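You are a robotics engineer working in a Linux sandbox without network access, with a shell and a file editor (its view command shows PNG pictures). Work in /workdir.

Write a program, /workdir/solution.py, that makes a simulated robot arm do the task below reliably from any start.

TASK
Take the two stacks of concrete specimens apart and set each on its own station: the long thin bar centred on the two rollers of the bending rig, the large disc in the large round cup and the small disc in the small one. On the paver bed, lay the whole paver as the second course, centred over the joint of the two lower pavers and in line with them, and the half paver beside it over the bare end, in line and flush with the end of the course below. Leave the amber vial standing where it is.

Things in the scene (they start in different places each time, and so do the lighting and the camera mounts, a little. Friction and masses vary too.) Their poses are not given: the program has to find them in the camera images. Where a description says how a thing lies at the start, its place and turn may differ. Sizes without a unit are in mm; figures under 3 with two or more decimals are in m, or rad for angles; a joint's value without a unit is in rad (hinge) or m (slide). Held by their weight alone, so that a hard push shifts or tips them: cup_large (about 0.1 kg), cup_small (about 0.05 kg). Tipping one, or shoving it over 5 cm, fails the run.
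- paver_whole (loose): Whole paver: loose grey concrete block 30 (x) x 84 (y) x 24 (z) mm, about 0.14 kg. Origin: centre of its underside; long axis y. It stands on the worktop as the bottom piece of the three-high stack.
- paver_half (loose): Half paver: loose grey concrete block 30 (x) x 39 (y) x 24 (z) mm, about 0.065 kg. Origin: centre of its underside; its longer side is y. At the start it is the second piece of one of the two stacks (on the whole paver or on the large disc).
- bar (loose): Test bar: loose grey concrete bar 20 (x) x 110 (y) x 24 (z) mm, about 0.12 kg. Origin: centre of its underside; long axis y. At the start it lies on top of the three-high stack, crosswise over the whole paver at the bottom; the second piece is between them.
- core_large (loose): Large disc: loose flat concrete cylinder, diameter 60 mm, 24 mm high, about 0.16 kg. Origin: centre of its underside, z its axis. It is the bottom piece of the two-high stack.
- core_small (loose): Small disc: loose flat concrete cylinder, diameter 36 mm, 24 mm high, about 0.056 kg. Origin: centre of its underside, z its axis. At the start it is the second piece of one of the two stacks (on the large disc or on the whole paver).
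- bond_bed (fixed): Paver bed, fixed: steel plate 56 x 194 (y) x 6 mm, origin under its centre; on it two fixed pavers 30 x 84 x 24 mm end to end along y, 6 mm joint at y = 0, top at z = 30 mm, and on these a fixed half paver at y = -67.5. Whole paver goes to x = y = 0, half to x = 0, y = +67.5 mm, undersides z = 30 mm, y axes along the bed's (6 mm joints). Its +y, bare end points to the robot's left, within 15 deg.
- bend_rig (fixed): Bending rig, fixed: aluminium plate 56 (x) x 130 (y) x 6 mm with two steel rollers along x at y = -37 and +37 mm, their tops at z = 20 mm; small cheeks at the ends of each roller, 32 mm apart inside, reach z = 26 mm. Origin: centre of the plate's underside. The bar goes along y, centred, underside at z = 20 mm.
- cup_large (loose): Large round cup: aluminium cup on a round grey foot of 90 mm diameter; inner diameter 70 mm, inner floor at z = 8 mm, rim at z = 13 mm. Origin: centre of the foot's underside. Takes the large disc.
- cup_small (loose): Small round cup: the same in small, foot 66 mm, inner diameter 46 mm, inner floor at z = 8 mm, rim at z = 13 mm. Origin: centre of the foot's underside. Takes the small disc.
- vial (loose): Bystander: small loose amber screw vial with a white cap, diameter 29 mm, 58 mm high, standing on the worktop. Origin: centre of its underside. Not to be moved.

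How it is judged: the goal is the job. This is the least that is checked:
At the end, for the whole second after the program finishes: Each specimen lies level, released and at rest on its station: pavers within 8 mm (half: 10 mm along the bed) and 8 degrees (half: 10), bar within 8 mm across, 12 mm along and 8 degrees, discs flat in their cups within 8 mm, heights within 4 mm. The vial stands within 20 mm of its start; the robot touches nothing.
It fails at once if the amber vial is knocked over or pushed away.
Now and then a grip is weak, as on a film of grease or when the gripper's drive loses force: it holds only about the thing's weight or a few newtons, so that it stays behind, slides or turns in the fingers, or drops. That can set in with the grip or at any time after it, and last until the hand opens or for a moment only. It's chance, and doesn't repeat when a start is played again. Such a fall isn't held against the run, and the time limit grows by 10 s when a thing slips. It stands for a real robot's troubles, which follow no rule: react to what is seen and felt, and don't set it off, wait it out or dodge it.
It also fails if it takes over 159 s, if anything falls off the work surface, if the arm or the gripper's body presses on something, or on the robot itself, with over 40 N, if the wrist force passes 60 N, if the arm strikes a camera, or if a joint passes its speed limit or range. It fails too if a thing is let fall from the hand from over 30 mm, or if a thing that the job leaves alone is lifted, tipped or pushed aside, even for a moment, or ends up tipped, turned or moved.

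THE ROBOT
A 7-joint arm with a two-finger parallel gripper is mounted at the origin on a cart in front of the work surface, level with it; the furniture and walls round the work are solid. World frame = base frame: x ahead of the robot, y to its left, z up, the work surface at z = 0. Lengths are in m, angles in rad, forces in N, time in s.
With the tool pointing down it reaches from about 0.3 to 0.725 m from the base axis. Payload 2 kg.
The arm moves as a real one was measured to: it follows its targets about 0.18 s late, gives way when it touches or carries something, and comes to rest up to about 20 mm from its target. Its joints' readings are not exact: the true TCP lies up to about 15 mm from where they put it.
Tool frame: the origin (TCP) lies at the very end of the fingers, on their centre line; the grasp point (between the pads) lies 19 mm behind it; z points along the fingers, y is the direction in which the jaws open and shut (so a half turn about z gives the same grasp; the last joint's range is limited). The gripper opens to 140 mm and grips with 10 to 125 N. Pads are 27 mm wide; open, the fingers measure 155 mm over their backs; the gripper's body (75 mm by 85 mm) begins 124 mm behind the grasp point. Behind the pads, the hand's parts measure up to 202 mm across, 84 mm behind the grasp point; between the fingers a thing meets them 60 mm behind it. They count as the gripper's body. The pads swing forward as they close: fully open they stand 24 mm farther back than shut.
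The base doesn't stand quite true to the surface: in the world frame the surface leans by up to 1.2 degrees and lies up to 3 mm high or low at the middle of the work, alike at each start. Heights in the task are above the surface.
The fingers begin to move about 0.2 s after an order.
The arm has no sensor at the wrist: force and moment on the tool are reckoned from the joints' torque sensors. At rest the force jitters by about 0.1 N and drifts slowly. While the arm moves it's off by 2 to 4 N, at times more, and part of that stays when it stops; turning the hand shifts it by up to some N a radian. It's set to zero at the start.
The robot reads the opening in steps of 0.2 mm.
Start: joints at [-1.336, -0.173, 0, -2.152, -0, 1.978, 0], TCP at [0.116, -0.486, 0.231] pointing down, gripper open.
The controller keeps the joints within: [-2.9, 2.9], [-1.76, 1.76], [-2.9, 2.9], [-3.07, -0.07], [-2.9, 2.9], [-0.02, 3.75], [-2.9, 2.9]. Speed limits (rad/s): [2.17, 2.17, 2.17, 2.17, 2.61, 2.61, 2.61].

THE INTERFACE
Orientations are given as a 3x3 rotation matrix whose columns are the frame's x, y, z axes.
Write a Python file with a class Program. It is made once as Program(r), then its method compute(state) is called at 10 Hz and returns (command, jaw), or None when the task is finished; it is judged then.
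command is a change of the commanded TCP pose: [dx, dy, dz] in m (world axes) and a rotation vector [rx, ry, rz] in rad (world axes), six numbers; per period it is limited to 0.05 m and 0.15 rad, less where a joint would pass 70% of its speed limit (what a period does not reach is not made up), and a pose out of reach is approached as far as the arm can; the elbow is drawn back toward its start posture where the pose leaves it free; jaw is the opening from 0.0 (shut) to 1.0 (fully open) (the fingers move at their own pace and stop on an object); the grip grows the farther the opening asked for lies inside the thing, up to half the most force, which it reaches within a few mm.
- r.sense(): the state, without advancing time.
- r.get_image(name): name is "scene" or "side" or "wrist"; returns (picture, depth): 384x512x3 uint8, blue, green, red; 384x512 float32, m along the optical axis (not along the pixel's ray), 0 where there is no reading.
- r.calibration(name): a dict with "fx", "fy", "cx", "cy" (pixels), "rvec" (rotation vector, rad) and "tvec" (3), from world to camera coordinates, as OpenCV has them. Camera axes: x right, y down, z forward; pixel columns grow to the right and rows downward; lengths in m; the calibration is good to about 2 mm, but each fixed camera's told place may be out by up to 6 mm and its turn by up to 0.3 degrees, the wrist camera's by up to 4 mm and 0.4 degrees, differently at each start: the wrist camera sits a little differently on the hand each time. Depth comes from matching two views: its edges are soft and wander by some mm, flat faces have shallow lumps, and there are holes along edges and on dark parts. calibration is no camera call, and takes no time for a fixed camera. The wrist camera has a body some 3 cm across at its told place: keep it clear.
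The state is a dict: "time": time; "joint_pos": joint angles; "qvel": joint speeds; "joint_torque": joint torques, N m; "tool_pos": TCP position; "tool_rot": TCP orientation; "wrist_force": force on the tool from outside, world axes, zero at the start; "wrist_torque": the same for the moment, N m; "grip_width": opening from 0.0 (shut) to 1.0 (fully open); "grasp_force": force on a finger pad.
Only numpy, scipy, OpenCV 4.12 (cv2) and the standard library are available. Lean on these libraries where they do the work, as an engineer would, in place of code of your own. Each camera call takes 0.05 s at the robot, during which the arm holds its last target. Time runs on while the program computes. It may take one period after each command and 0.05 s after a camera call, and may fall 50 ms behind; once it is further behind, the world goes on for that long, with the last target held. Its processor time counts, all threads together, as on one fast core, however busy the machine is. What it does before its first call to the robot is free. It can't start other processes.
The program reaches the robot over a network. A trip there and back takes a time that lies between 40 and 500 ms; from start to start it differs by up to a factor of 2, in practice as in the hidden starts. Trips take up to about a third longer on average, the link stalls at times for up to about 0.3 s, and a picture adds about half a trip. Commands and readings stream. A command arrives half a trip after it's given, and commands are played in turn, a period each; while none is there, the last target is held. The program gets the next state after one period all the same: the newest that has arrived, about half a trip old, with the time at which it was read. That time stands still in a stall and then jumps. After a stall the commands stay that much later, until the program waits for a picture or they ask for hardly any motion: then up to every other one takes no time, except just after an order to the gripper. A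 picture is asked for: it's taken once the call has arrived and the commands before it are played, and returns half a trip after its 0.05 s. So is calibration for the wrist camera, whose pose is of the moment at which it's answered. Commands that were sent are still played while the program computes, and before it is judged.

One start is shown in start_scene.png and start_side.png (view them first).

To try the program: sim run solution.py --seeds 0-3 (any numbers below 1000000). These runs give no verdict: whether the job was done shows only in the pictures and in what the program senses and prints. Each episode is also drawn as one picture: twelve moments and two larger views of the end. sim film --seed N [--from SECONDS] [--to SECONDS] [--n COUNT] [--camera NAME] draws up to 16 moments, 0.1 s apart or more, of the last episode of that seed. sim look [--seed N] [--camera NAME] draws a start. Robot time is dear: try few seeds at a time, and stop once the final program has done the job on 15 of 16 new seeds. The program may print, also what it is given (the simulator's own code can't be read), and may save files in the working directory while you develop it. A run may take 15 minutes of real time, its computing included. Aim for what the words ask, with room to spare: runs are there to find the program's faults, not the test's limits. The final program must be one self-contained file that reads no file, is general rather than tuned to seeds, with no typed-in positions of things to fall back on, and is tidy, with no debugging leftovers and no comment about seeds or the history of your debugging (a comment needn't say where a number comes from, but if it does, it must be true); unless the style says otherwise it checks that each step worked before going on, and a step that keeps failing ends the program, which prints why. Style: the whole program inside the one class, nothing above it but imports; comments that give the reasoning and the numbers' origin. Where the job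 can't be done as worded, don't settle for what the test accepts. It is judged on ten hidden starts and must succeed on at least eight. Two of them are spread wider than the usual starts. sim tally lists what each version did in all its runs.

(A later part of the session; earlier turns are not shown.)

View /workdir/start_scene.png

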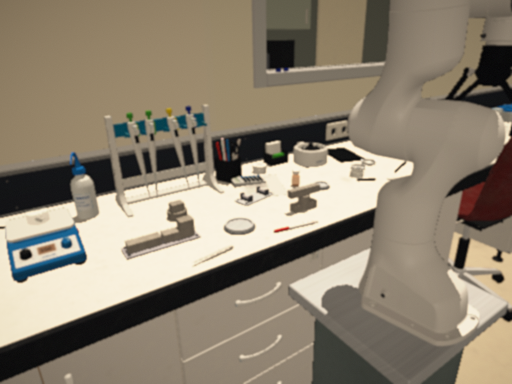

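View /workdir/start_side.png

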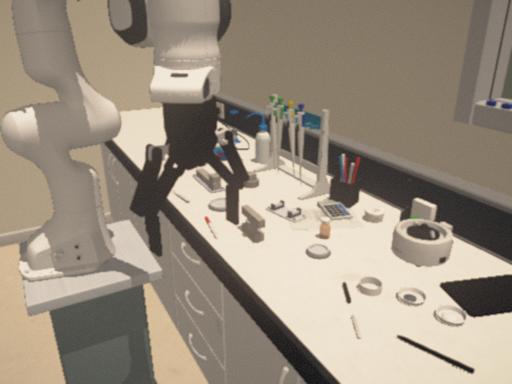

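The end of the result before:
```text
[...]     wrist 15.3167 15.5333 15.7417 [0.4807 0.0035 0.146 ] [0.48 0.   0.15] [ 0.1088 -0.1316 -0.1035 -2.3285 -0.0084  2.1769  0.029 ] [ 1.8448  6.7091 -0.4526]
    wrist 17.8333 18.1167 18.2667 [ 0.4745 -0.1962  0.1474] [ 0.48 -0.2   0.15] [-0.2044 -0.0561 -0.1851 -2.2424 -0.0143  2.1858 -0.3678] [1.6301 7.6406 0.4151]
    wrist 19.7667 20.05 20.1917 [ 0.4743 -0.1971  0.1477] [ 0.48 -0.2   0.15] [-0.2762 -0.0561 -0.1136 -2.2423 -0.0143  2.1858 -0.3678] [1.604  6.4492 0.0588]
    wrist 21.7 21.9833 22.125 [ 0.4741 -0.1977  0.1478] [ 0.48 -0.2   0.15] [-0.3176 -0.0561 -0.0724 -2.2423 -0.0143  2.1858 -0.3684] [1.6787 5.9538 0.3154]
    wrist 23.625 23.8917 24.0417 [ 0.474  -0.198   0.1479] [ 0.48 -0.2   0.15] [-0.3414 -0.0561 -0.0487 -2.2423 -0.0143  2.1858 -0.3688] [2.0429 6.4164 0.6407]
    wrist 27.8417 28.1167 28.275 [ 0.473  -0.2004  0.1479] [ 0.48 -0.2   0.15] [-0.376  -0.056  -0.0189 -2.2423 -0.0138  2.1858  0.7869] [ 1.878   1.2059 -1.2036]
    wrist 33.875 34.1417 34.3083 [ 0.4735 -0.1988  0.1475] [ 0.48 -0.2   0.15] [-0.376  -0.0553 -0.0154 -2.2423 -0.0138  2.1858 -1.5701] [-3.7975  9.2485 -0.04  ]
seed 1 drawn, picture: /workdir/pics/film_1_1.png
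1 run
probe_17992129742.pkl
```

```bash
cd /workdir; cat > v.py <<'E'
import pickle,glob,cv2,numpy as np
log,shots=pickle.load(open(glob.glob('data/probe*')[0],'rb'))
def dv(d): 
    o=cv2.applyColorMap(np.clip((d-0.15)/0.5*255,0,255).astype('u1'),cv2.COLORMAP_TURBO);o[d==0]=0;return o
cv2.imwrite('m.png',np.vstack([np.hstack([shots[i][1] for i in ix]) if k==0 else np.hstack([dv(shots[i][2]) for i in ix]) for ix in [(3,4,5),(10,9,8)] for k in (0,1)]))
cv2.imwrite('m2.png',np.vstack([np.hstack([shots[i][1] for i in ix]) if k==0 else np.hstack([dv(shots[i][2]) for i in ix]) for ix in [(11,12,13),(14,15,7)] for k in (0,1)]))
E
python3 v.py
```

View /workdir/m.png

View /workdir/m2.png

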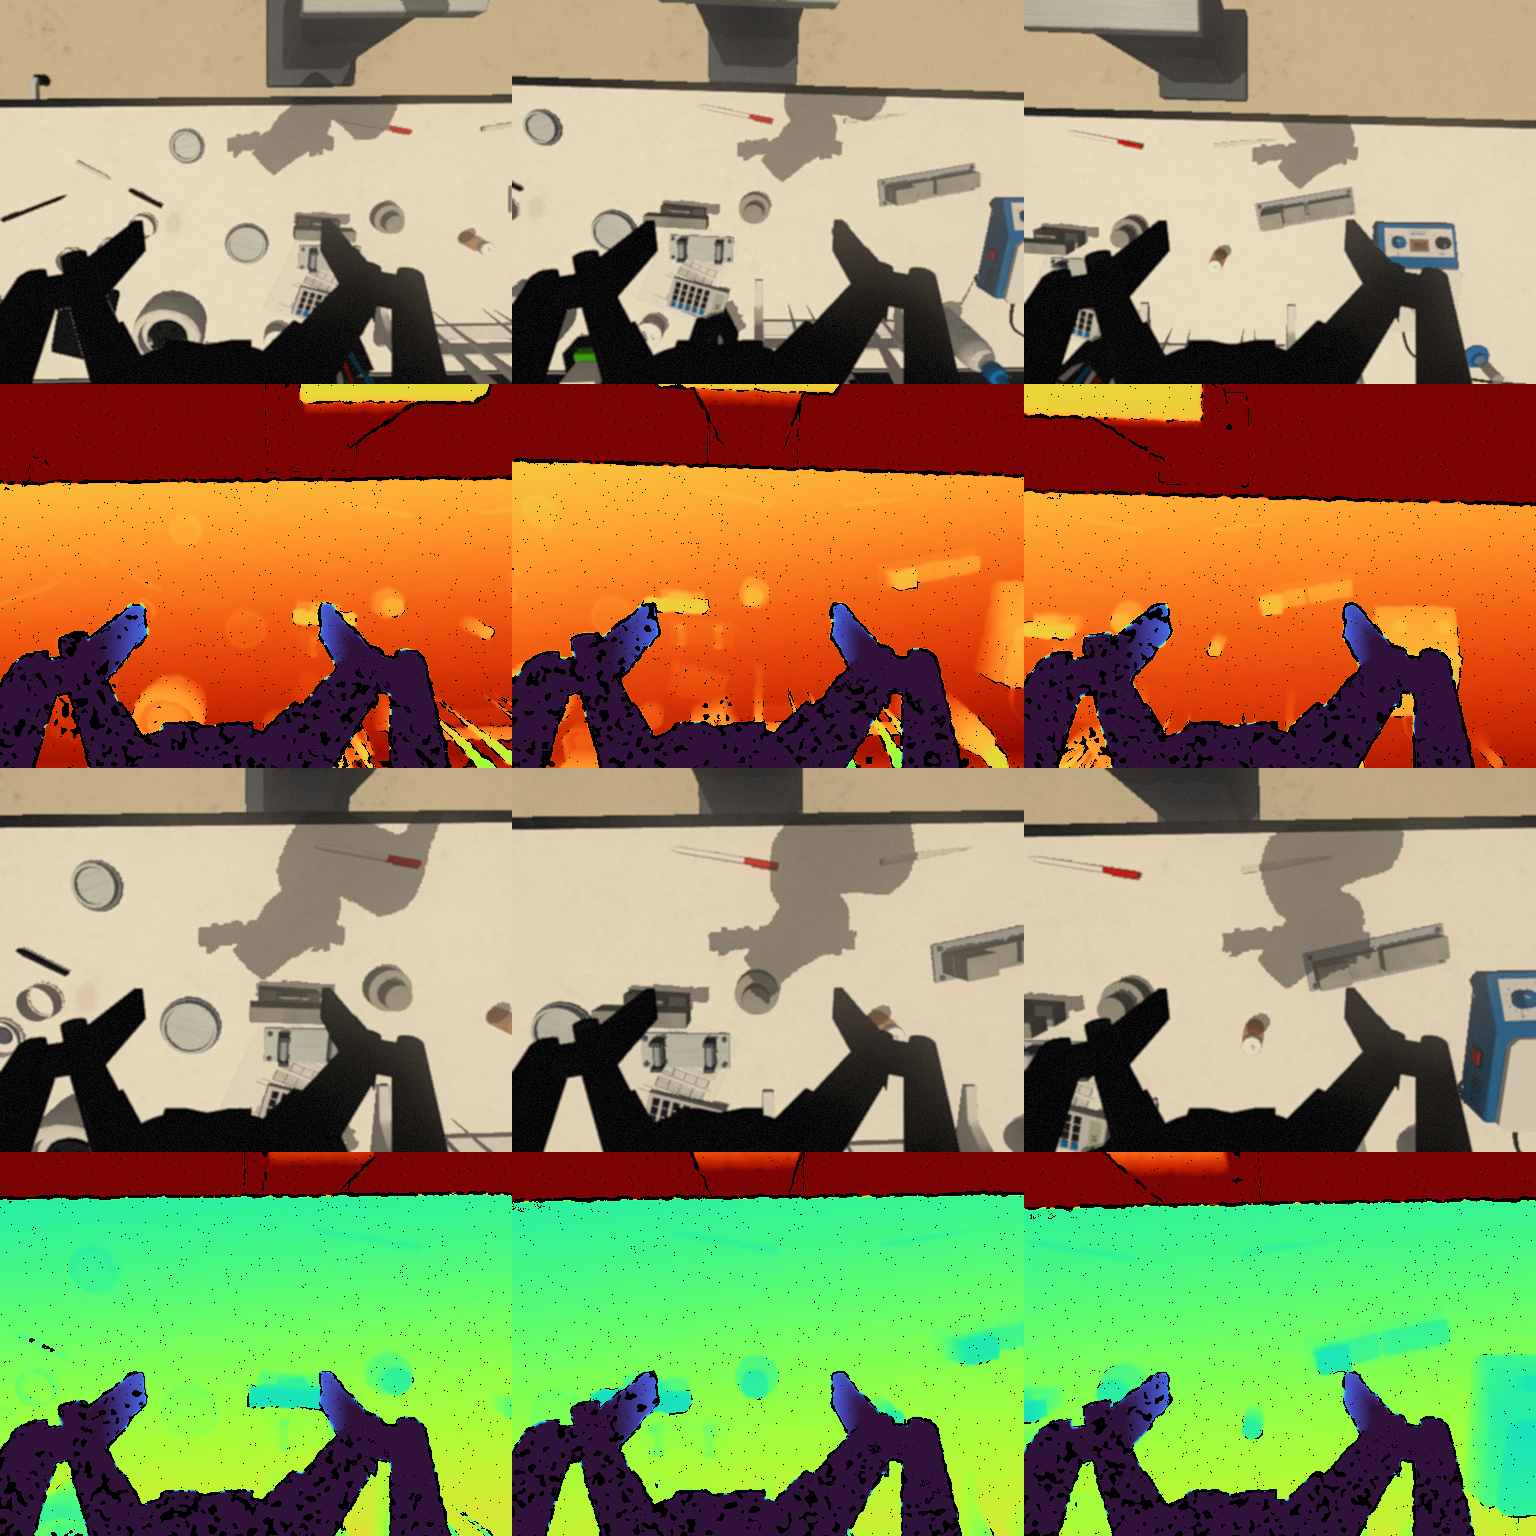

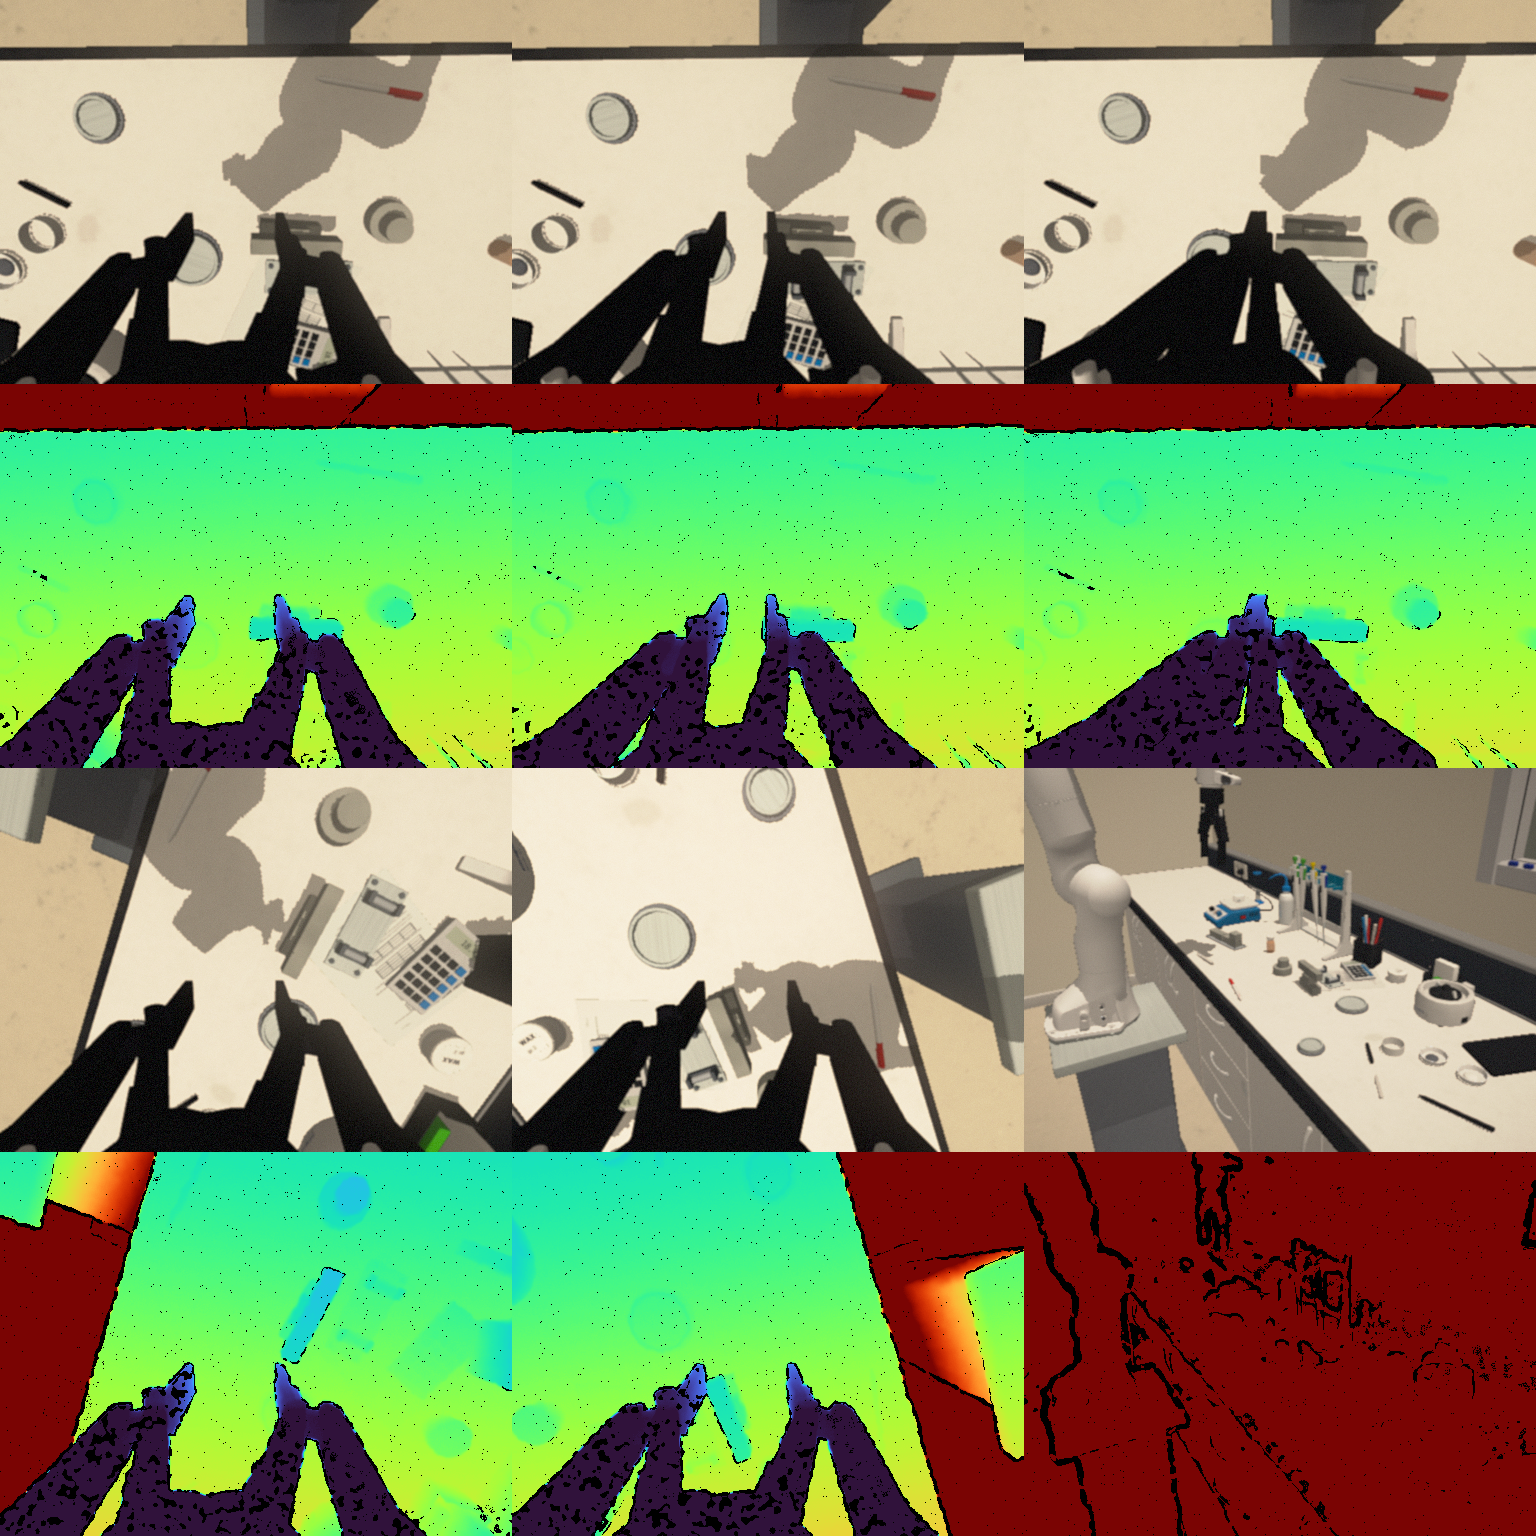

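```bash
cd /workdir; cat > v.py <<'E'
import pickle,glob,cv2,numpy as np
from scipy.spatial.transform import Rotation as Ro
np.set_printoptions(precision=4,suppress=True,linewidth=200)
log,shots=pickle.load(open(glob.glob('data/probe*')[0],'rb'))
outs=[];cols=[]
for i,(n,im,d,c,st) in enumerate(shots):
    Rc=Ro.from_rotvec(c['rvec']).as_matrix();pc=-Rc.T@c['tvec']
    v,u=np.mgrid[:384,:512]
    P=np.dstack([(u-c['cx'])/c['fx']*d,(v-c['cy'])/c['fy']*d,d])@Rc+pc
    ok=(d>0.24)&(P[...,0]>.3)&(P[...,0]<.8)&(abs(P[...,1])<.55)
    Q=P[ok];C=im[ok];m=abs(Q[:,2])<.03
    for t in(.01,.005,.003,.003):
        A=np.c_[Q[:,0]-.5,Q[:,1],np.ones(len(Q))];k=np.linalg.lstsq(A[m],Q[m,2],rcond=None)[0];h=Q[:,2]-A@k;m=abs(h)<t
    R=st['tool_rot']
    print(i,n,k,h[m].std(),pc,R.T@(pc-st['tool_pos']),Ro.from_matrix(R.T@Rc.T).as_rotvec())
    if i in (1,3,4,5,8,9,10,14,15,0):
        H=np.full((250,550),-1.);o=np.argsort(h);H[((Q[o,0]-.3)/.002).astype(int),((Q[o,1]+.55)/.002).astype(int)]=h[o]
        w=cv2.applyColorMap(np.clip((H+.005)/.085*255,0,255).astype('u1'),cv2.COLORMAP_TURBO);w[H==-1]=0;outs.append(w)
cv2.imwrite('m.png',cv2.resize(np.vstack([np.hstack(outs[i:i+2]) for i in range(0,10,2)]),None,fx=1.5,fy=1.5,interpolation=0))
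for st,p,R,c in log[:130]:
    print('%.2f'%st['time'],p,(st['tool_pos']-p)*1000,np.degrees(Ro.from_matrix(st['tool_rot']@R.T).as_rotvec()).round(2),st['wrist_force'].round(1))
for st,p,R,c in log[170:240]:
    print('%.2f'%st['time'],c[1],st['grip_width'],st['grasp_force'])
E
python3 v.py
```

View /workdir/m.png

```text
0 scene [ 0.0259  0.0067 -0.001 ] 0.0015245219061270222 [-0.3742  0.5668  0.4457] [-1.1374  0.2321 -0.2128] [1.1521 0.476  0.7163]
1 side [ 0.0233  0.0047 -0.0046] 0.0015469663533789744 [-0.1006 -1.0805  0.5673] [ 0.528   0.3492 -0.3387] [ 1.0924 -0.4705 -0.7336]
2 wrist [ 0.006  -0.0149 -0.0058] 0.0009434756055808469 [ 0.1103 -0.403   0.4546] [-0.0815 -0.0135 -0.2244] [-0.1942  0.1925 -1.5621]
3 wrist [ 0.0249 -0.0181  0.0032] 0.0010321088729120585 [ 0.3359 -0.2616  0.5187] [-0.0815 -0.0135 -0.2244] [-0.1942  0.1925 -1.5621]
4 wrist [ 0.0349 -0.0155  0.0095] 0.0010412948968184534 [0.3701 0.0117 0.5237] [-0.0815 -0.0135 -0.2244] [-0.1942  0.1925 -1.5621]
5 wrist [ 0.0415 -0.0068  0.0131] 0.0010193938750798837 [0.3324 0.2876 0.5213] [-0.0815 -0.0135 -0.2244] [-0.1942  0.1926 -1.5621]
6 scene [ 0.0257  0.0057 -0.0008] 0.0015249053430870631 [-0.3742  0.5668  0.4457] [-0.7821 -0.305  -0.1382] [0.7111 1.2887 1.8512]
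7 side [ 0.0222  0.0039 -0.0045] 0.0015738284910795214 [-0.1006 -1.0805  0.5673] [-0.5399  1.3461 -0.274 ] [1.1273 0.324  0.4554]
8 wrist [ 0.0406 -0.0076  0.0108] 0.000837454738436173 [0.3987 0.2163 0.3723] [-0.0815 -0.0135 -0.2244] [-0.1942  0.1925 -1.5621]
9 wrist [ 0.036  -0.0132  0.0082] 0.0008441354899336965 [0.4041 0.017  0.3722] [-0.0815 -0.0135 -0.2244] [-0.1942  0.1925 -1.5621]
10 wrist [ 0.0299 -0.017   0.0044] 0.0008568564196127895 [ 0.3936 -0.1815  0.3719] [-0.0815 -0.0135 -0.2244] [-0.1942  0.1925 -1.5621]
11 wrist [ 0.0296 -0.0169  0.0044] 0.0008450015256309111 [ 0.3936 -0.1815  0.3723] [-0.0815 -0.0135 -0.2244] [-0.1942  0.1925 -1.5621]
12 wrist [ 0.0293 -0.0169  0.0044] 0.0008371037394262129 [ 0.3936 -0.1816  0.3724] [-0.0815 -0.0135 -0.2244] [-0.1942  0.1925 -1.5621]
13 wrist [ 0.0294 -0.0169  0.0044] 0.0008361233185832018 [ 0.3936 -0.1816  0.3725] [-0.0815 -0.0135 -0.2244] [-0.1942  0.1925 -1.5621]
14 wrist [ 0.0263 -0.0173  0.0044] 0.0009029502920328436 [ 0.4549 -0.118   0.3717] [-0.0815 -0.0135 -0.2244] [-0.1942  0.1925 -1.5621]
15 wrist [ 0.0308 -0.013   0.0052] 0.000868182475080719 [ 0.4316 -0.2672  0.3728] [-0.0815 -0.0135 -0.2244] [-0.1942  0.1925 -1.5621]
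0.00 [ 0.118  -0.4835  0.2304] [-2.0024 -1.3493 -0.4613] [ 0.  -0.  -0.5] [0. 0. 0.]
0.97 [ 0.1237 -0.4796  0.2317] [-7.7483 -5.2206 -1.7842] [-0.    0.   -1.95] [-0.1  0.  -0.2]
1.07 [ 0.1328 -0.4735  0.2338] [-16.8438 -11.3507  -3.8759] [-0.   -0.   -4.24] [-0.   0.1 -0. ]
1.17 [ 0.1449 -0.4654  0.2366] [-28.8685 -19.4569  -6.6589] [ 0.    0.   -7.27] [-0.3  0.2  0.1]
1.27 [ 0.1595 -0.4555  0.24  ] [-42.7686 -29.1357 -10.0185] [ -0.     0.   -10.87] [-0.9 -0.1  0.4]
1.38 [ 0.1763 -0.4442  0.2438] [-55.4932 -39.4458 -13.8831] [ -0.01   0.02 -14.37] [-1.6 -0.2  1.4]
1.47 [ 0.1948 -0.4317  0.2481] [-66.7585 -50.0103 -18.1012] [ -0.04   0.07 -17.47] [-1.1 -0.2  0.1]
1.57 [ 0.2147 -0.4183  0.2527] [-73.9555 -58.7702 -21.8841] [ -0.13   0.14 -19.65] [ 0.5  0.9 -0.3]
1.67 [ 0.2357 -0.4042  0.2575] [-81.6526 -65.8364 -24.6881] [ -0.17   0.27 -21.84] [ 0.2  0.2 -1.2]
1.77 [ 0.2572 -0.3897  0.2625] [-86.8671 -70.1404 -25.889 ] [ -0.27   0.43 -23.3 ] [-0.2  0.4 -1.1]
1.88 [ 0.2788 -0.3751  0.2675] [-88.5118 -71.4566 -25.6177] [ -0.36   0.47 -23.95] [ 0.6  1.4 -0. ]
1.97 [ 0.3003 -0.3606  0.2724] [-91.5675 -73.3615 -25.7142] [ -0.43   0.42 -24.94] [1.3 3.5 0.8]
2.06 [ 0.3213 -0.3465  0.2773] [-93.2131 -74.0948 -25.6902] [ -0.49   0.36 -25.53] [ 1.   1.4 -1.3]
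2.17 [ 0.3412 -0.3331  0.2818] [-89.9983 -70.8154 -25.4048] [ -0.56   0.27 -24.82] [ 0.4  2.8 -1.9]
2.27 [ 0.3597 -0.3206  0.2861] [-85.7677 -65.7294 -26.02  ] [ -0.65   0.2  -23.65] [1.9 3.5 0.2]
2.38 [ 0.3765 -0.3093  0.29  ] [-82.1291 -60.7025 -26.7904] [ -0.73   0.17 -22.48] [ 2.   4.9 -0.6]
2.48 [ 0.3911 -0.2995  0.2933] [-76.7257 -55.0484 -26.0345] [ -0.83   0.12 -20.88] [ 1.6  4.2 -1.5]
2.58 [ 0.4032 -0.2913  0.2961] [-70.0575 -48.2977 -23.3021] [ -1.01   0.   -18.85] [ 2.   5.2 -0.7]
2.67 [ 0.4123 -0.2852  0.2982] [-61.9699 -40.3927 -19.2041] [ -1.24  -0.15 -16.38] [ 2.   5.  -0.9]
2.77 [ 0.418  -0.2813  0.2995] [-51.7164 -31.6994 -14.9234] [ -1.42  -0.27 -13.46] [ 0.7  5.8 -0.2]
2.88 [ 0.42 -0.28  0.3 ] [-38.9171 -22.2107 -11.1847] [ -1.45  -0.37 -10.1 ] [1.9 6.1 0.3]
2.98 [ 0.42 -0.28  0.3 ] [-25.8928 -13.3093  -8.3999] [-1.37 -0.42 -6.85] [0.8 6.1 0.3]
3.07 [ 0.42 -0.28  0.3 ] [-16.067   -6.9786  -6.797 ] [-1.22 -0.46 -4.47] [1.6 6.9 1.3]
3.17 [ 0.42 -0.28  0.3 ] [-7.6529 -1.9159 -5.7073] [-1.03 -0.48 -2.53] [2.3 6.7 0.3]
3.27 [ 0.42 -0.28  0.3 ] [-3.4456  0.3617 -5.3353] [-0.9  -0.48 -1.63] [ 1.9  6.4 -0.1]
3.38 [ 0.42 -0.28  0.3 ] [-1.3563  1.2687 -5.3023] [-0.8  -0.47 -1.19] [0.9 6.8 0.1]
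3.48 [ 0.42 -0.28  0.3 ] [-1.0011  1.2722 -5.293 ] [-0.72 -0.48 -1.07] [1.  6.6 0.4]
3.58 [ 0.42 -0.28  0.3 ] [-1.1194  1.1439 -5.1561] [-0.65 -0.52 -1.05] [1.4 6.9 0.1]
3.67 [ 0.42 -0.28  0.3 ] [-1.1546  1.1965 -5.0072] [-0.59 -0.57 -1.04] [ 1.2  7.  -0.1]
3.77 [ 0.42 -0.28  0.3 ] [-1.0099  1.4923 -4.8614] [-0.52 -0.62 -1.01] [ 1.2  7.3 -0.7]
3.88 [ 0.42 -0.28  0.3 ] [-0.8102  1.8372 -4.7465] [-0.47 -0.67 -0.97] [ 1.1  7.7 -0.8]
3.97 [ 0.4204 -0.2764  0.3   ] [-1.0042 -1.4327 -4.6794] [-0.41 -0.71 -0.94] [ 1.3  7.4 -0.4]
4.52 [ 0.4215 -0.2664  0.3   ] [ -1.5648 -10.6833  -4.7242] [-0.21 -0.84 -0.85] [ 0.7  7.4 -1.1]
4.62 [ 0.4231 -0.2509  0.3   ] [ -3.2322 -26.2083  -4.73  ] [-0.21 -0.84 -0.85] [ 0.6  7.4 -1.1]
4.72 [ 0.4253 -0.2309  0.3   ] [ -5.2638 -45.8695  -4.7413] [-0.19 -0.83 -0.81] [ 0.4  7.5 -1.3]
4.81 [ 0.4278 -0.2074  0.3   ] [ -7.107  -67.4578  -4.8477] [-0.14 -0.78 -0.59] [ 0.9  7.  -0.2]
4.91 [ 0.4306 -0.1814  0.3   ] [ -7.7631 -87.9278  -5.1548] [-0.02 -0.62  0.06] [0.6 5.1 0.4]
5.01 [ 0.4335 -0.154   0.3   ] [  -6.8872 -105.4452   -5.3218] [ 0.13 -0.37  0.7 ] [ 1.4  4.1 -0.1]
5.11 [ 0.4365 -0.126   0.3   ] [  -5.2853 -118.2156   -5.0338] [ 0.15 -0.11  0.99] [1.9 5.3 1.4]
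5.20 [ 0.4394 -0.0986  0.3   ] [  -3.9013 -126.0836   -4.6289] [0.13 0.04 1.14] [2.5 5.9 0.9]
5.31 [ 0.4422 -0.0726  0.3   ] [  -2.0289 -123.3944   -3.7906] [0.12 0.09 1.27] [2.  6.5 0.5]
5.41 [ 0.4447 -0.0491  0.3   ] [  -1.1062 -117.8795   -2.8158] [0.07 0.08 1.36] [1.7 4.6 1.2]
5.52 [ 0.4469 -0.0291  0.3   ] [  -0.3466 -105.9757   -1.9552] [-0.03  0.02  1.42] [2.5 6.4 0.4]
5.62 [ 0.4485 -0.0136  0.3   ] [  0.1829 -92.9561  -1.5664] [-0.13 -0.04  1.46] [ 0.1  6.  -0.1]
5.70 [ 0.4496 -0.0036  0.3   ] [  0.7242 -80.5864  -1.5441] [-0.22 -0.09  1.47] [1.1 5.7 0.6]
5.82 [0.45 0.   0.3 ] [  2.2697 -55.8326  -1.7842] [-0.33 -0.12  1.49] [ 1.7  5.6 -0.5]
5.92 [0.45 0.   0.3 ] [  3.6084 -35.3548  -2.0749] [-0.41 -0.13  1.5 ] [0.7 7.5 0.4]
6.01 [0.45 0.   0.3 ] [  4.4826 -20.7295  -2.3605] [-0.48 -0.11  1.51] [ 0.2  6.8 -0.2]
6.11 [0.45 0.   0.3 ] [ 4.8356 -9.8924 -2.5257] [-0.52 -0.1   1.5 ] [ 1.6  7.1 -0.6]
6.22 [0.45 0.   0.3 ] [ 4.9284 -3.5337 -2.5181] [-0.52 -0.11  1.48] [ 0.4  6.8 -0.2]
6.30 [0.45 0.   0.3 ] [ 4.9017 -1.5671 -2.4127] [-0.46 -0.12  1.44] [-0.1  7.  -0.7]
6.41 [0.45 0.   0.3 ] [ 4.744  -1.0356 -2.0726] [-0.27 -0.17  1.36] [-0.5  6.4 -0.3]
6.51 [0.45 0.   0.3 ] [ 4.5099 -0.9861 -1.7609] [-0.04 -0.22  1.28] [ 0.6  6.2 -0.5]
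6.61 [0.45 0.   0.3 ] [ 4.2424 -0.4952 -1.5253] [ 0.19 -0.25  1.21] [ 0.9  6.6 -0.7]
6.72 [0.45 0.   0.3 ] [ 3.9486  0.5859 -1.3416] [ 0.42 -0.28  1.17] [ 0.9  6.6 -0.4]
6.81 [0.45 0.   0.3 ] [ 3.705   1.6792 -1.2203] [ 0.6  -0.3   1.14] [ 1.7  6.9 -0. ]
6.92 [0.4496 0.0036 0.3   ] [ 3.8108 -0.8172 -1.0703] [ 0.78 -0.32  1.12] [ 1.6  7.  -0.5]
7.43 [0.4485 0.0136 0.3   ] [  3.9314 -10.4369  -0.6974] [ 0.88 -0.33  1.08] [2.1 6.6 0.1]
7.54 [0.4469 0.0291 0.3   ] [  5.5734 -26.0039  -0.7193] [ 0.88 -0.32  1.08] [ 1.8  6.5 -0. ]
7.64 [0.4447 0.0491 0.3   ] [  7.6673 -45.5848  -0.743 ] [ 0.9  -0.32  1.06] [2.2 5.9 0.1]
7.74 [0.4422 0.0726 0.3   ] [ 10.0158 -66.1402  -0.8312] [ 0.93 -0.3   1.02] [2.6 5.1 1.2]
7.83 [0.4394 0.0986 0.3   ] [ 12.4749 -85.2672  -1.0576] [ 0.94 -0.26  0.98] [2.  4.9 0.6]
7.94 [0.4365 0.126  0.3   ] [ 14.597  -98.8164  -1.3809] [ 0.91 -0.2   0.97] [3.  3.5 0.8]
8.04 [0.4335 0.154  0.3   ] [  16.1216 -108.9231   -1.8432] [ 0.71 -0.12  1.01] [2.3 3.9 1.4]
8.13 [0.4306 0.1814 0.3   ] [  16.5682 -116.5423   -2.6309] [ 0.38 -0.03  1.08] [3.2 5.9 1.1]
8.24 [0.4278 0.2074 0.3   ] [  14.6559 -116.3012   -3.8794] [-0.12  0.05  1.17] [ 1.4  6.8 -0.4]
8.34 [0.4253 0.2309 0.3   ] [  11.0696 -113.835    -5.1422] [-0.49  0.11  1.21] [ 3.1  4.6 -0.5]
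8.44 [0.4231 0.2509 0.3   ] [   6.6142 -107.6327   -5.3269] [-0.78  0.01  1.21] [ 1.6  6.4 -1.6]
8.53 [0.4215 0.2664 0.3   ] [  3.1513 -99.4966  -4.4683] [-1.   -0.21  1.21] [ 0.6  6.4 -0.1]
8.63 [0.4204 0.2764 0.3   ] [ -0.2862 -84.3426  -3.4842] [-1.09 -0.39  1.2 ] [0.9 7.1 1. ]
8.74 [0.42 0.28 0.3 ] [ -3.7948 -62.9463  -3.1348] [-0.97 -0.4   1.21] [ 2.4  6.8 -0.2]
8.83 [0.42 0.28 0.3 ] [ -6.1122 -44.714   -3.3002] [-0.71 -0.3   1.16] [0.7 6.1 0.7]
8.94 [0.42 0.28 0.3 ] [ -8.2803 -25.9683  -3.7117] [-0.32 -0.06  1.09] [ 1.4  6.2 -0.8]
9.03 [0.42 0.28 0.3 ] [ -9.6946 -13.5502  -4.1021] [0.02 0.19 1.06] [ 2.1  6.4 -1. ]
9.14 [0.42 0.28 0.3 ] [-10.1544  -4.8824  -4.6254] [0.19 0.37 1.09] [2.2 5.3 0.5]
9.24 [0.42 0.28 0.3 ] [-9.713  -2.1356 -4.9486] [0.22 0.44 1.1 ] [2.3 5.5 0.6]
9.34 [0.42 0.28 0.3 ] [-8.9001 -2.1663 -4.874 ] [0.26 0.47 1.08] [1.8 5.7 0.7]
9.44 [0.42 0.28 0.3 ] [-8.2467 -2.8769 -4.5841] [0.31 0.47 1.04] [1.8 5.5 0.3]
9.54 [0.42 0.28 0.3 ] [-8.0052 -3.2919 -4.291 ] [0.34 0.46 1.02] [2.1 5.9 0.3]
9.62 [0.42 0.28 0.3 ] [-8.0456 -3.3084 -4.1096] [0.35 0.46 1.02] [2.1 5.9 0.7]
9.74 [0.42 0.28 0.3 ] [-8.2527 -3.1209 -3.9953] [0.35 0.46 1.03] [2.1 6.  1.1]
9.84 [0.4217 0.2778 0.2958] [-10.0846  -0.7606   0.2146] [0.35 0.47 1.04] [1.8 6.  0.8]
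10.89 [0.4262 0.2717 0.2844] [-14.8436   5.2848  11.3009] [0.38 0.57 1.03] [2.1 5.9 0.8]
10.97 [0.433  0.2627 0.2676] [-21.5637  14.2457  28.0996] [0.38 0.57 1.03] [2.2 5.8 1. ]
11.08 [0.4411 0.2518 0.2472] [-29.5806  24.8768  48.3773] [0.37 0.58 1.03] [1.8 6.2 1.2]
11.19 [0.45  0.24  0.225] [-36.3495  35.4596  69.3136] [0.34 0.54 0.95] [1.3 6.4 1.8]
11.29 [0.4589 0.2282 0.2028] [-39.4714  44.2284  85.9392] [0.4  0.37 0.56] [1.2 5.1 1.2]
11.38 [0.467  0.2173 0.1824] [-40.2026  49.1621  94.5673] [ 0.42  0.24 -0.14] [3.1 7.9 2.4]
11.49 [0.4738 0.2083 0.1656] [-37.6827  48.1637  91.1393] [ 0.36  0.29 -0.78] [3.  5.9 0.9]
11.59 [0.4783 0.2022 0.1542] [-33.5099  43.8065  81.0506] [ 0.34  0.37 -0.99] [2.  7.1 0.8]
11.69 [0.48 0.2  0.15] [-26.5129  34.782   62.5143] [ 0.34  0.44 -1.06] [ 1.5  5.7 -0.7]
11.78 [0.48 0.2  0.15] [-19.319   24.64    42.2146] [ 0.33  0.52 -1.09] [ 1.5  5.8 -1. ]
11.89 [0.48 0.2  0.15] [-12.3783  14.2109  21.1361] [ 0.32  0.65 -1.1 ] [ 3.2  5.7 -0.8]
11.99 [0.48 0.2  0.15] [-7.9103  7.133   6.5329] [ 0.29  0.81 -1.12] [ 2.7  5.2 -1. ]
12.08 [0.48 0.2  0.15] [-5.6926  3.4322 -1.3069] [ 0.27  0.96 -1.14] [ 2.6  4.8 -0. ]
12.18 [0.48 0.2  0.15] [-4.8208  2.1247 -3.8886] [ 0.26  1.04 -1.16] [ 2.7  5.3 -0.1]
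12.28 [0.48 0.2  0.15] [-4.5747  2.1637 -3.8297] [ 0.27  1.   -1.16] [2.2 5.8 1. ]
12.39 [0.48 0.2  0.15] [-4.4504  2.2717 -3.7948] [ 0.28  0.98 -1.15] [2.3 5.5 0.7]
12.49 [0.48 0.2  0.15] [-4.4587  2.369  -3.7839] [ 0.29  0.97 -1.14] [2.  5.6 1.2]
12.59 [0.48 0.2  0.15] [-4.4777  2.4456 -3.7758] [ 0.29  0.97 -1.12] [2.  6.  1.3]
12.68 [0.48 0.2  0.15] [-4.4901  2.476  -3.7694] [ 0.29  0.97 -1.12] [2.  5.7 1.4]
12.79 [0.48   0.1953 0.15  ] [-4.4841  7.1352 -3.7612] [ 0.29  0.97 -1.11] [1.8 5.9 1.4]
13.32 [0.48   0.1826 0.15  ] [-4.4613 19.8555 -3.7458] [ 0.29  0.96 -1.09] [1.8 5.8 1.5]
13.42 [0.48   0.1635 0.15  ] [-4.4532 38.9216 -3.7433] [ 0.29  0.96 -1.1 ] [1.9 5.7 1.5]
13.52 [0.48   0.1399 0.15  ] [-4.3312 62.2312 -3.7423] [ 0.28  0.96 -1.11] [1.8 6.4 1.6]
13.62 [0.48   0.1136 0.15  ] [-3.3572 86.1805 -3.7492] [ 0.27  0.95 -1.07] [1.2 6.9 0.4]
13.71 [0.48   0.0864 0.15  ] [ -1.5612 106.8447  -4.1435] [ 0.24  1.   -0.99] [2.1 8.9 0.1]
13.81 [0.48   0.0601 0.15  ] [  0.1054 119.2255  -5.0261] [ 0.18  1.14 -0.89] [ 3.4  8.5 -0.9]
13.91 [0.48   0.0365 0.15  ] [  1.6847 121.6933  -5.5959] [ 0.13  1.24 -0.86] [ 1.3  8.2 -1.7]
14.01 [0.48   0.0174 0.15  ] [  3.0858 114.2115  -5.5051] [ 0.12  1.27 -0.91] [ 3.2  7.1 -0.1]
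14.11 [0.48   0.0047 0.15  ] [ 3.8171 97.9895 -4.9601] [ 0.16  1.26 -1.  ] [2.9 6.3 0. ]
14.22 [0.48 0.   0.15] [ 3.7073 71.8797 -4.2639] [ 0.23  1.2  -1.09] [ 4.   7.2 -0.5]
14.32 [0.48 0.   0.15] [ 3.0215 46.4556 -3.8014] [ 0.31  1.15 -1.15] [ 1.   6.1 -0.7]
14.41 [0.48 0.   0.15] [ 2.2295 27.1648 -3.5926] [ 0.39  1.1  -1.2 ] [ 1.2  6.4 -0.1]
14.52 [0.48 0.   0.15] [ 1.4078 10.9674 -3.5809] [ 0.48  1.07 -1.24] [ 1.2  6.2 -0.7]
14.62 [0.48 0.   0.15] [ 0.9375  3.6206 -3.7029] [ 0.53  1.06 -1.26] [ 2.3  6.9 -1. ]
14.71 [0.48 0.   0.15] [ 0.7686  2.3286 -3.8726] [ 0.54  1.05 -1.23] [ 2.6  8.  -0.4]
14.82 [0.48 0.   0.15] [ 0.6911  2.694  -4.0267] [ 0.53  1.06 -1.19] [ 2.4  7.7 -0.4]
14.91 [0.48 0.   0.15] [ 0.6644  3.1081 -4.0742] [ 0.52  1.05 -1.13] [ 2.   8.1 -0.3]
15.02 [0.48 0.   0.15] [ 0.6668  3.7074 -4.0724] [ 0.51  1.05 -1.06] [ 2.2  7.  -0.2]
15.12 [0.48 0.   0.15] [ 0.6755  4.1253 -4.0536] [ 0.5   1.05 -1.  ] [ 1.7  6.9 -0.1]
15.21 [0.48 0.   0.15] [ 0.6806  4.1915 -4.0348] [ 0.47  1.05 -0.99] [ 1.8  6.7 -0.1]
15.32 [ 0.48   -0.0047  0.15  ] [ 0.6838  8.6711 -4.0166] [ 0.45  1.04 -1.  ] [ 2.1  7.  -0.5]
15.84 [ 0.48   -0.0174  0.15  ] [ 0.6609 20.9602 -3.9865] [ 0.36  1.04 -1.02] [ 1.8  6.5 -0.5]
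15.93 [ 0.48   -0.0365  0.15  ] [ 0.6634 40.0614 -3.9851] [ 0.36  1.04 -1.02] [ 1.6  6.7 -0.5]
16.03 [ 0.48   -0.0601  0.15  ] [ 0.6686 63.2979 -3.9846] [ 0.36  1.04 -1.01] [ 1.   6.8 -0.4]
16.14 [ 0.48   -0.0864  0.15  ] [ 0.717  86.2427 -3.9798] [ 0.37  1.03 -0.94] [ 1.8  6.9 -0.6]
16.24 [ 0.48   -0.1136  0.15  ] [  0.7746 104.9073  -3.9527] [ 0.4   1.   -0.87] [1.3 8.4 0.6]
16.34 [ 0.48   -0.1399  0.15  ] [  0.6014 115.753   -3.934 ] [ 0.46  0.93 -0.83] [2.3 7.4 0.2]
16.44 [ 0.48   -0.1635  0.15  ] [ -0.3557 117.0272  -3.9204] [ 0.54  0.8  -0.85] [1.9 8.  0.3]
21.40 0.25 0.24960714285714286 0.0
21.49 0.25 0.24960714285714286 0.0
21.60 0.25 0.24960714285714286 0.0
21.70 0.0 0.24960714285714286 0.0
22.23 0.0 0.24960714285714286 0.0
22.32 0.0 0.24960714285714286 0.0
22.43 0.0 0.24960714285714286 0.0
22.52 0.0 0.14976428571428568 0.0
22.62 0.0 0.0034428571428571425 0.0
22.73 0.0 0.0 0.0
22.82 0.0 0.0 0.0
22.93 0.0 0.0 0.0
23.02 0.0 0.0 0.0
23.12 0.0 0.0 0.0
23.23 0.0 0.0 0.0
23.31 0.0 0.0 0.0
23.42 0.0 0.0 0.0
23.52 0.0 0.0 0.0
23.62 0.5 0.0 0.0
24.14 0.5 0.0 0.0
24.24 0.5 0.0 0.0
24.34 0.5 0.0 0.0
24.44 0.5 0.07057857142857143 0.0
24.55 0.5 0.2633785714285714 0.0
24.63 0.5 0.41314285714285715 0.0
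24.74 0.5 0.4992142857142857 0.0
24.85 0.5 0.4992142857142857 0.0
24.95 0.5 0.4992142857142857 0.0
25.04 0.5 0.4992142857142857 0.0
25.15 0.5 0.4992142857142857 0.0
25.24 0.5 0.4992142857142857 0.0
25.35 0.5 0.4992142857142857 0.0
25.44 0.5 0.4992142857142857 0.0
25.55 0.5 0.4992142857142857 0.0
25.65 0.5 0.4992142857142857 0.0
25.74 0.5 0.4992142857142857 0.0
25.85 0.5 0.4992142857142857 0.0
25.94 0.5 0.4992142857142857 0.0
26.05 0.5 0.4992142857142857 0.0
26.15 0.5 0.4992142857142857 0.0
26.25 0.5 0.4992142857142857 0.0
26.34 0.5 0.4992142857142857 0.0
26.45 0.5 0.4992142857142857 0.0
26.55 0.5 0.4992142857142857 0.0
26.65 0.5 0.4992142857142857 0.0
26.75 0.5 0.4992142857142857 0.0
26.85 0.5 0.4992142857142857 0.0
26.95 0.5 0.4992142857142857 0.0
27.04 0.5 0.4992142857142857 0.0
27.14 0.5 0.4992142857142857 0.0
27.23 0.5 0.4992142857142857 0.0
27.33 0.5 0.4992142857142857 0.0
27.44 0.5 0.4992142857142857 0.0
27.55 0.5 0.4992142857142857 0.0
27.65 0.5 0.4992142857142857 0.0
27.75 0.5 0.4992142857142857 0.0
27.84 0.5 0.4992142857142857 0.0
28.35 0.5 0.4992142857142857 0.0
28.48 0.5 0.4992142857142857 0.0
28.58 0.5 0.4992142857142857 0.0
28.67 0.5 0.4992142857142857 0.0
28.78 0.5 0.4992142857142857 0.0
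28.88 0.5 0.4992142857142857 0.0
28.98 0.5 0.4992142857142857 0.0
29.08 0.5 0.4992142857142857 0.0
29.18 0.5 0.4992142857142857 0.0
29.28 0.5 0.4992142857142857 0.0
29.38 0.5 0.4992142857142857 0.0
29.48 0.5 0.4992142857142857 0.0
29.57 0.5 0.4992142857142857 0.0
```

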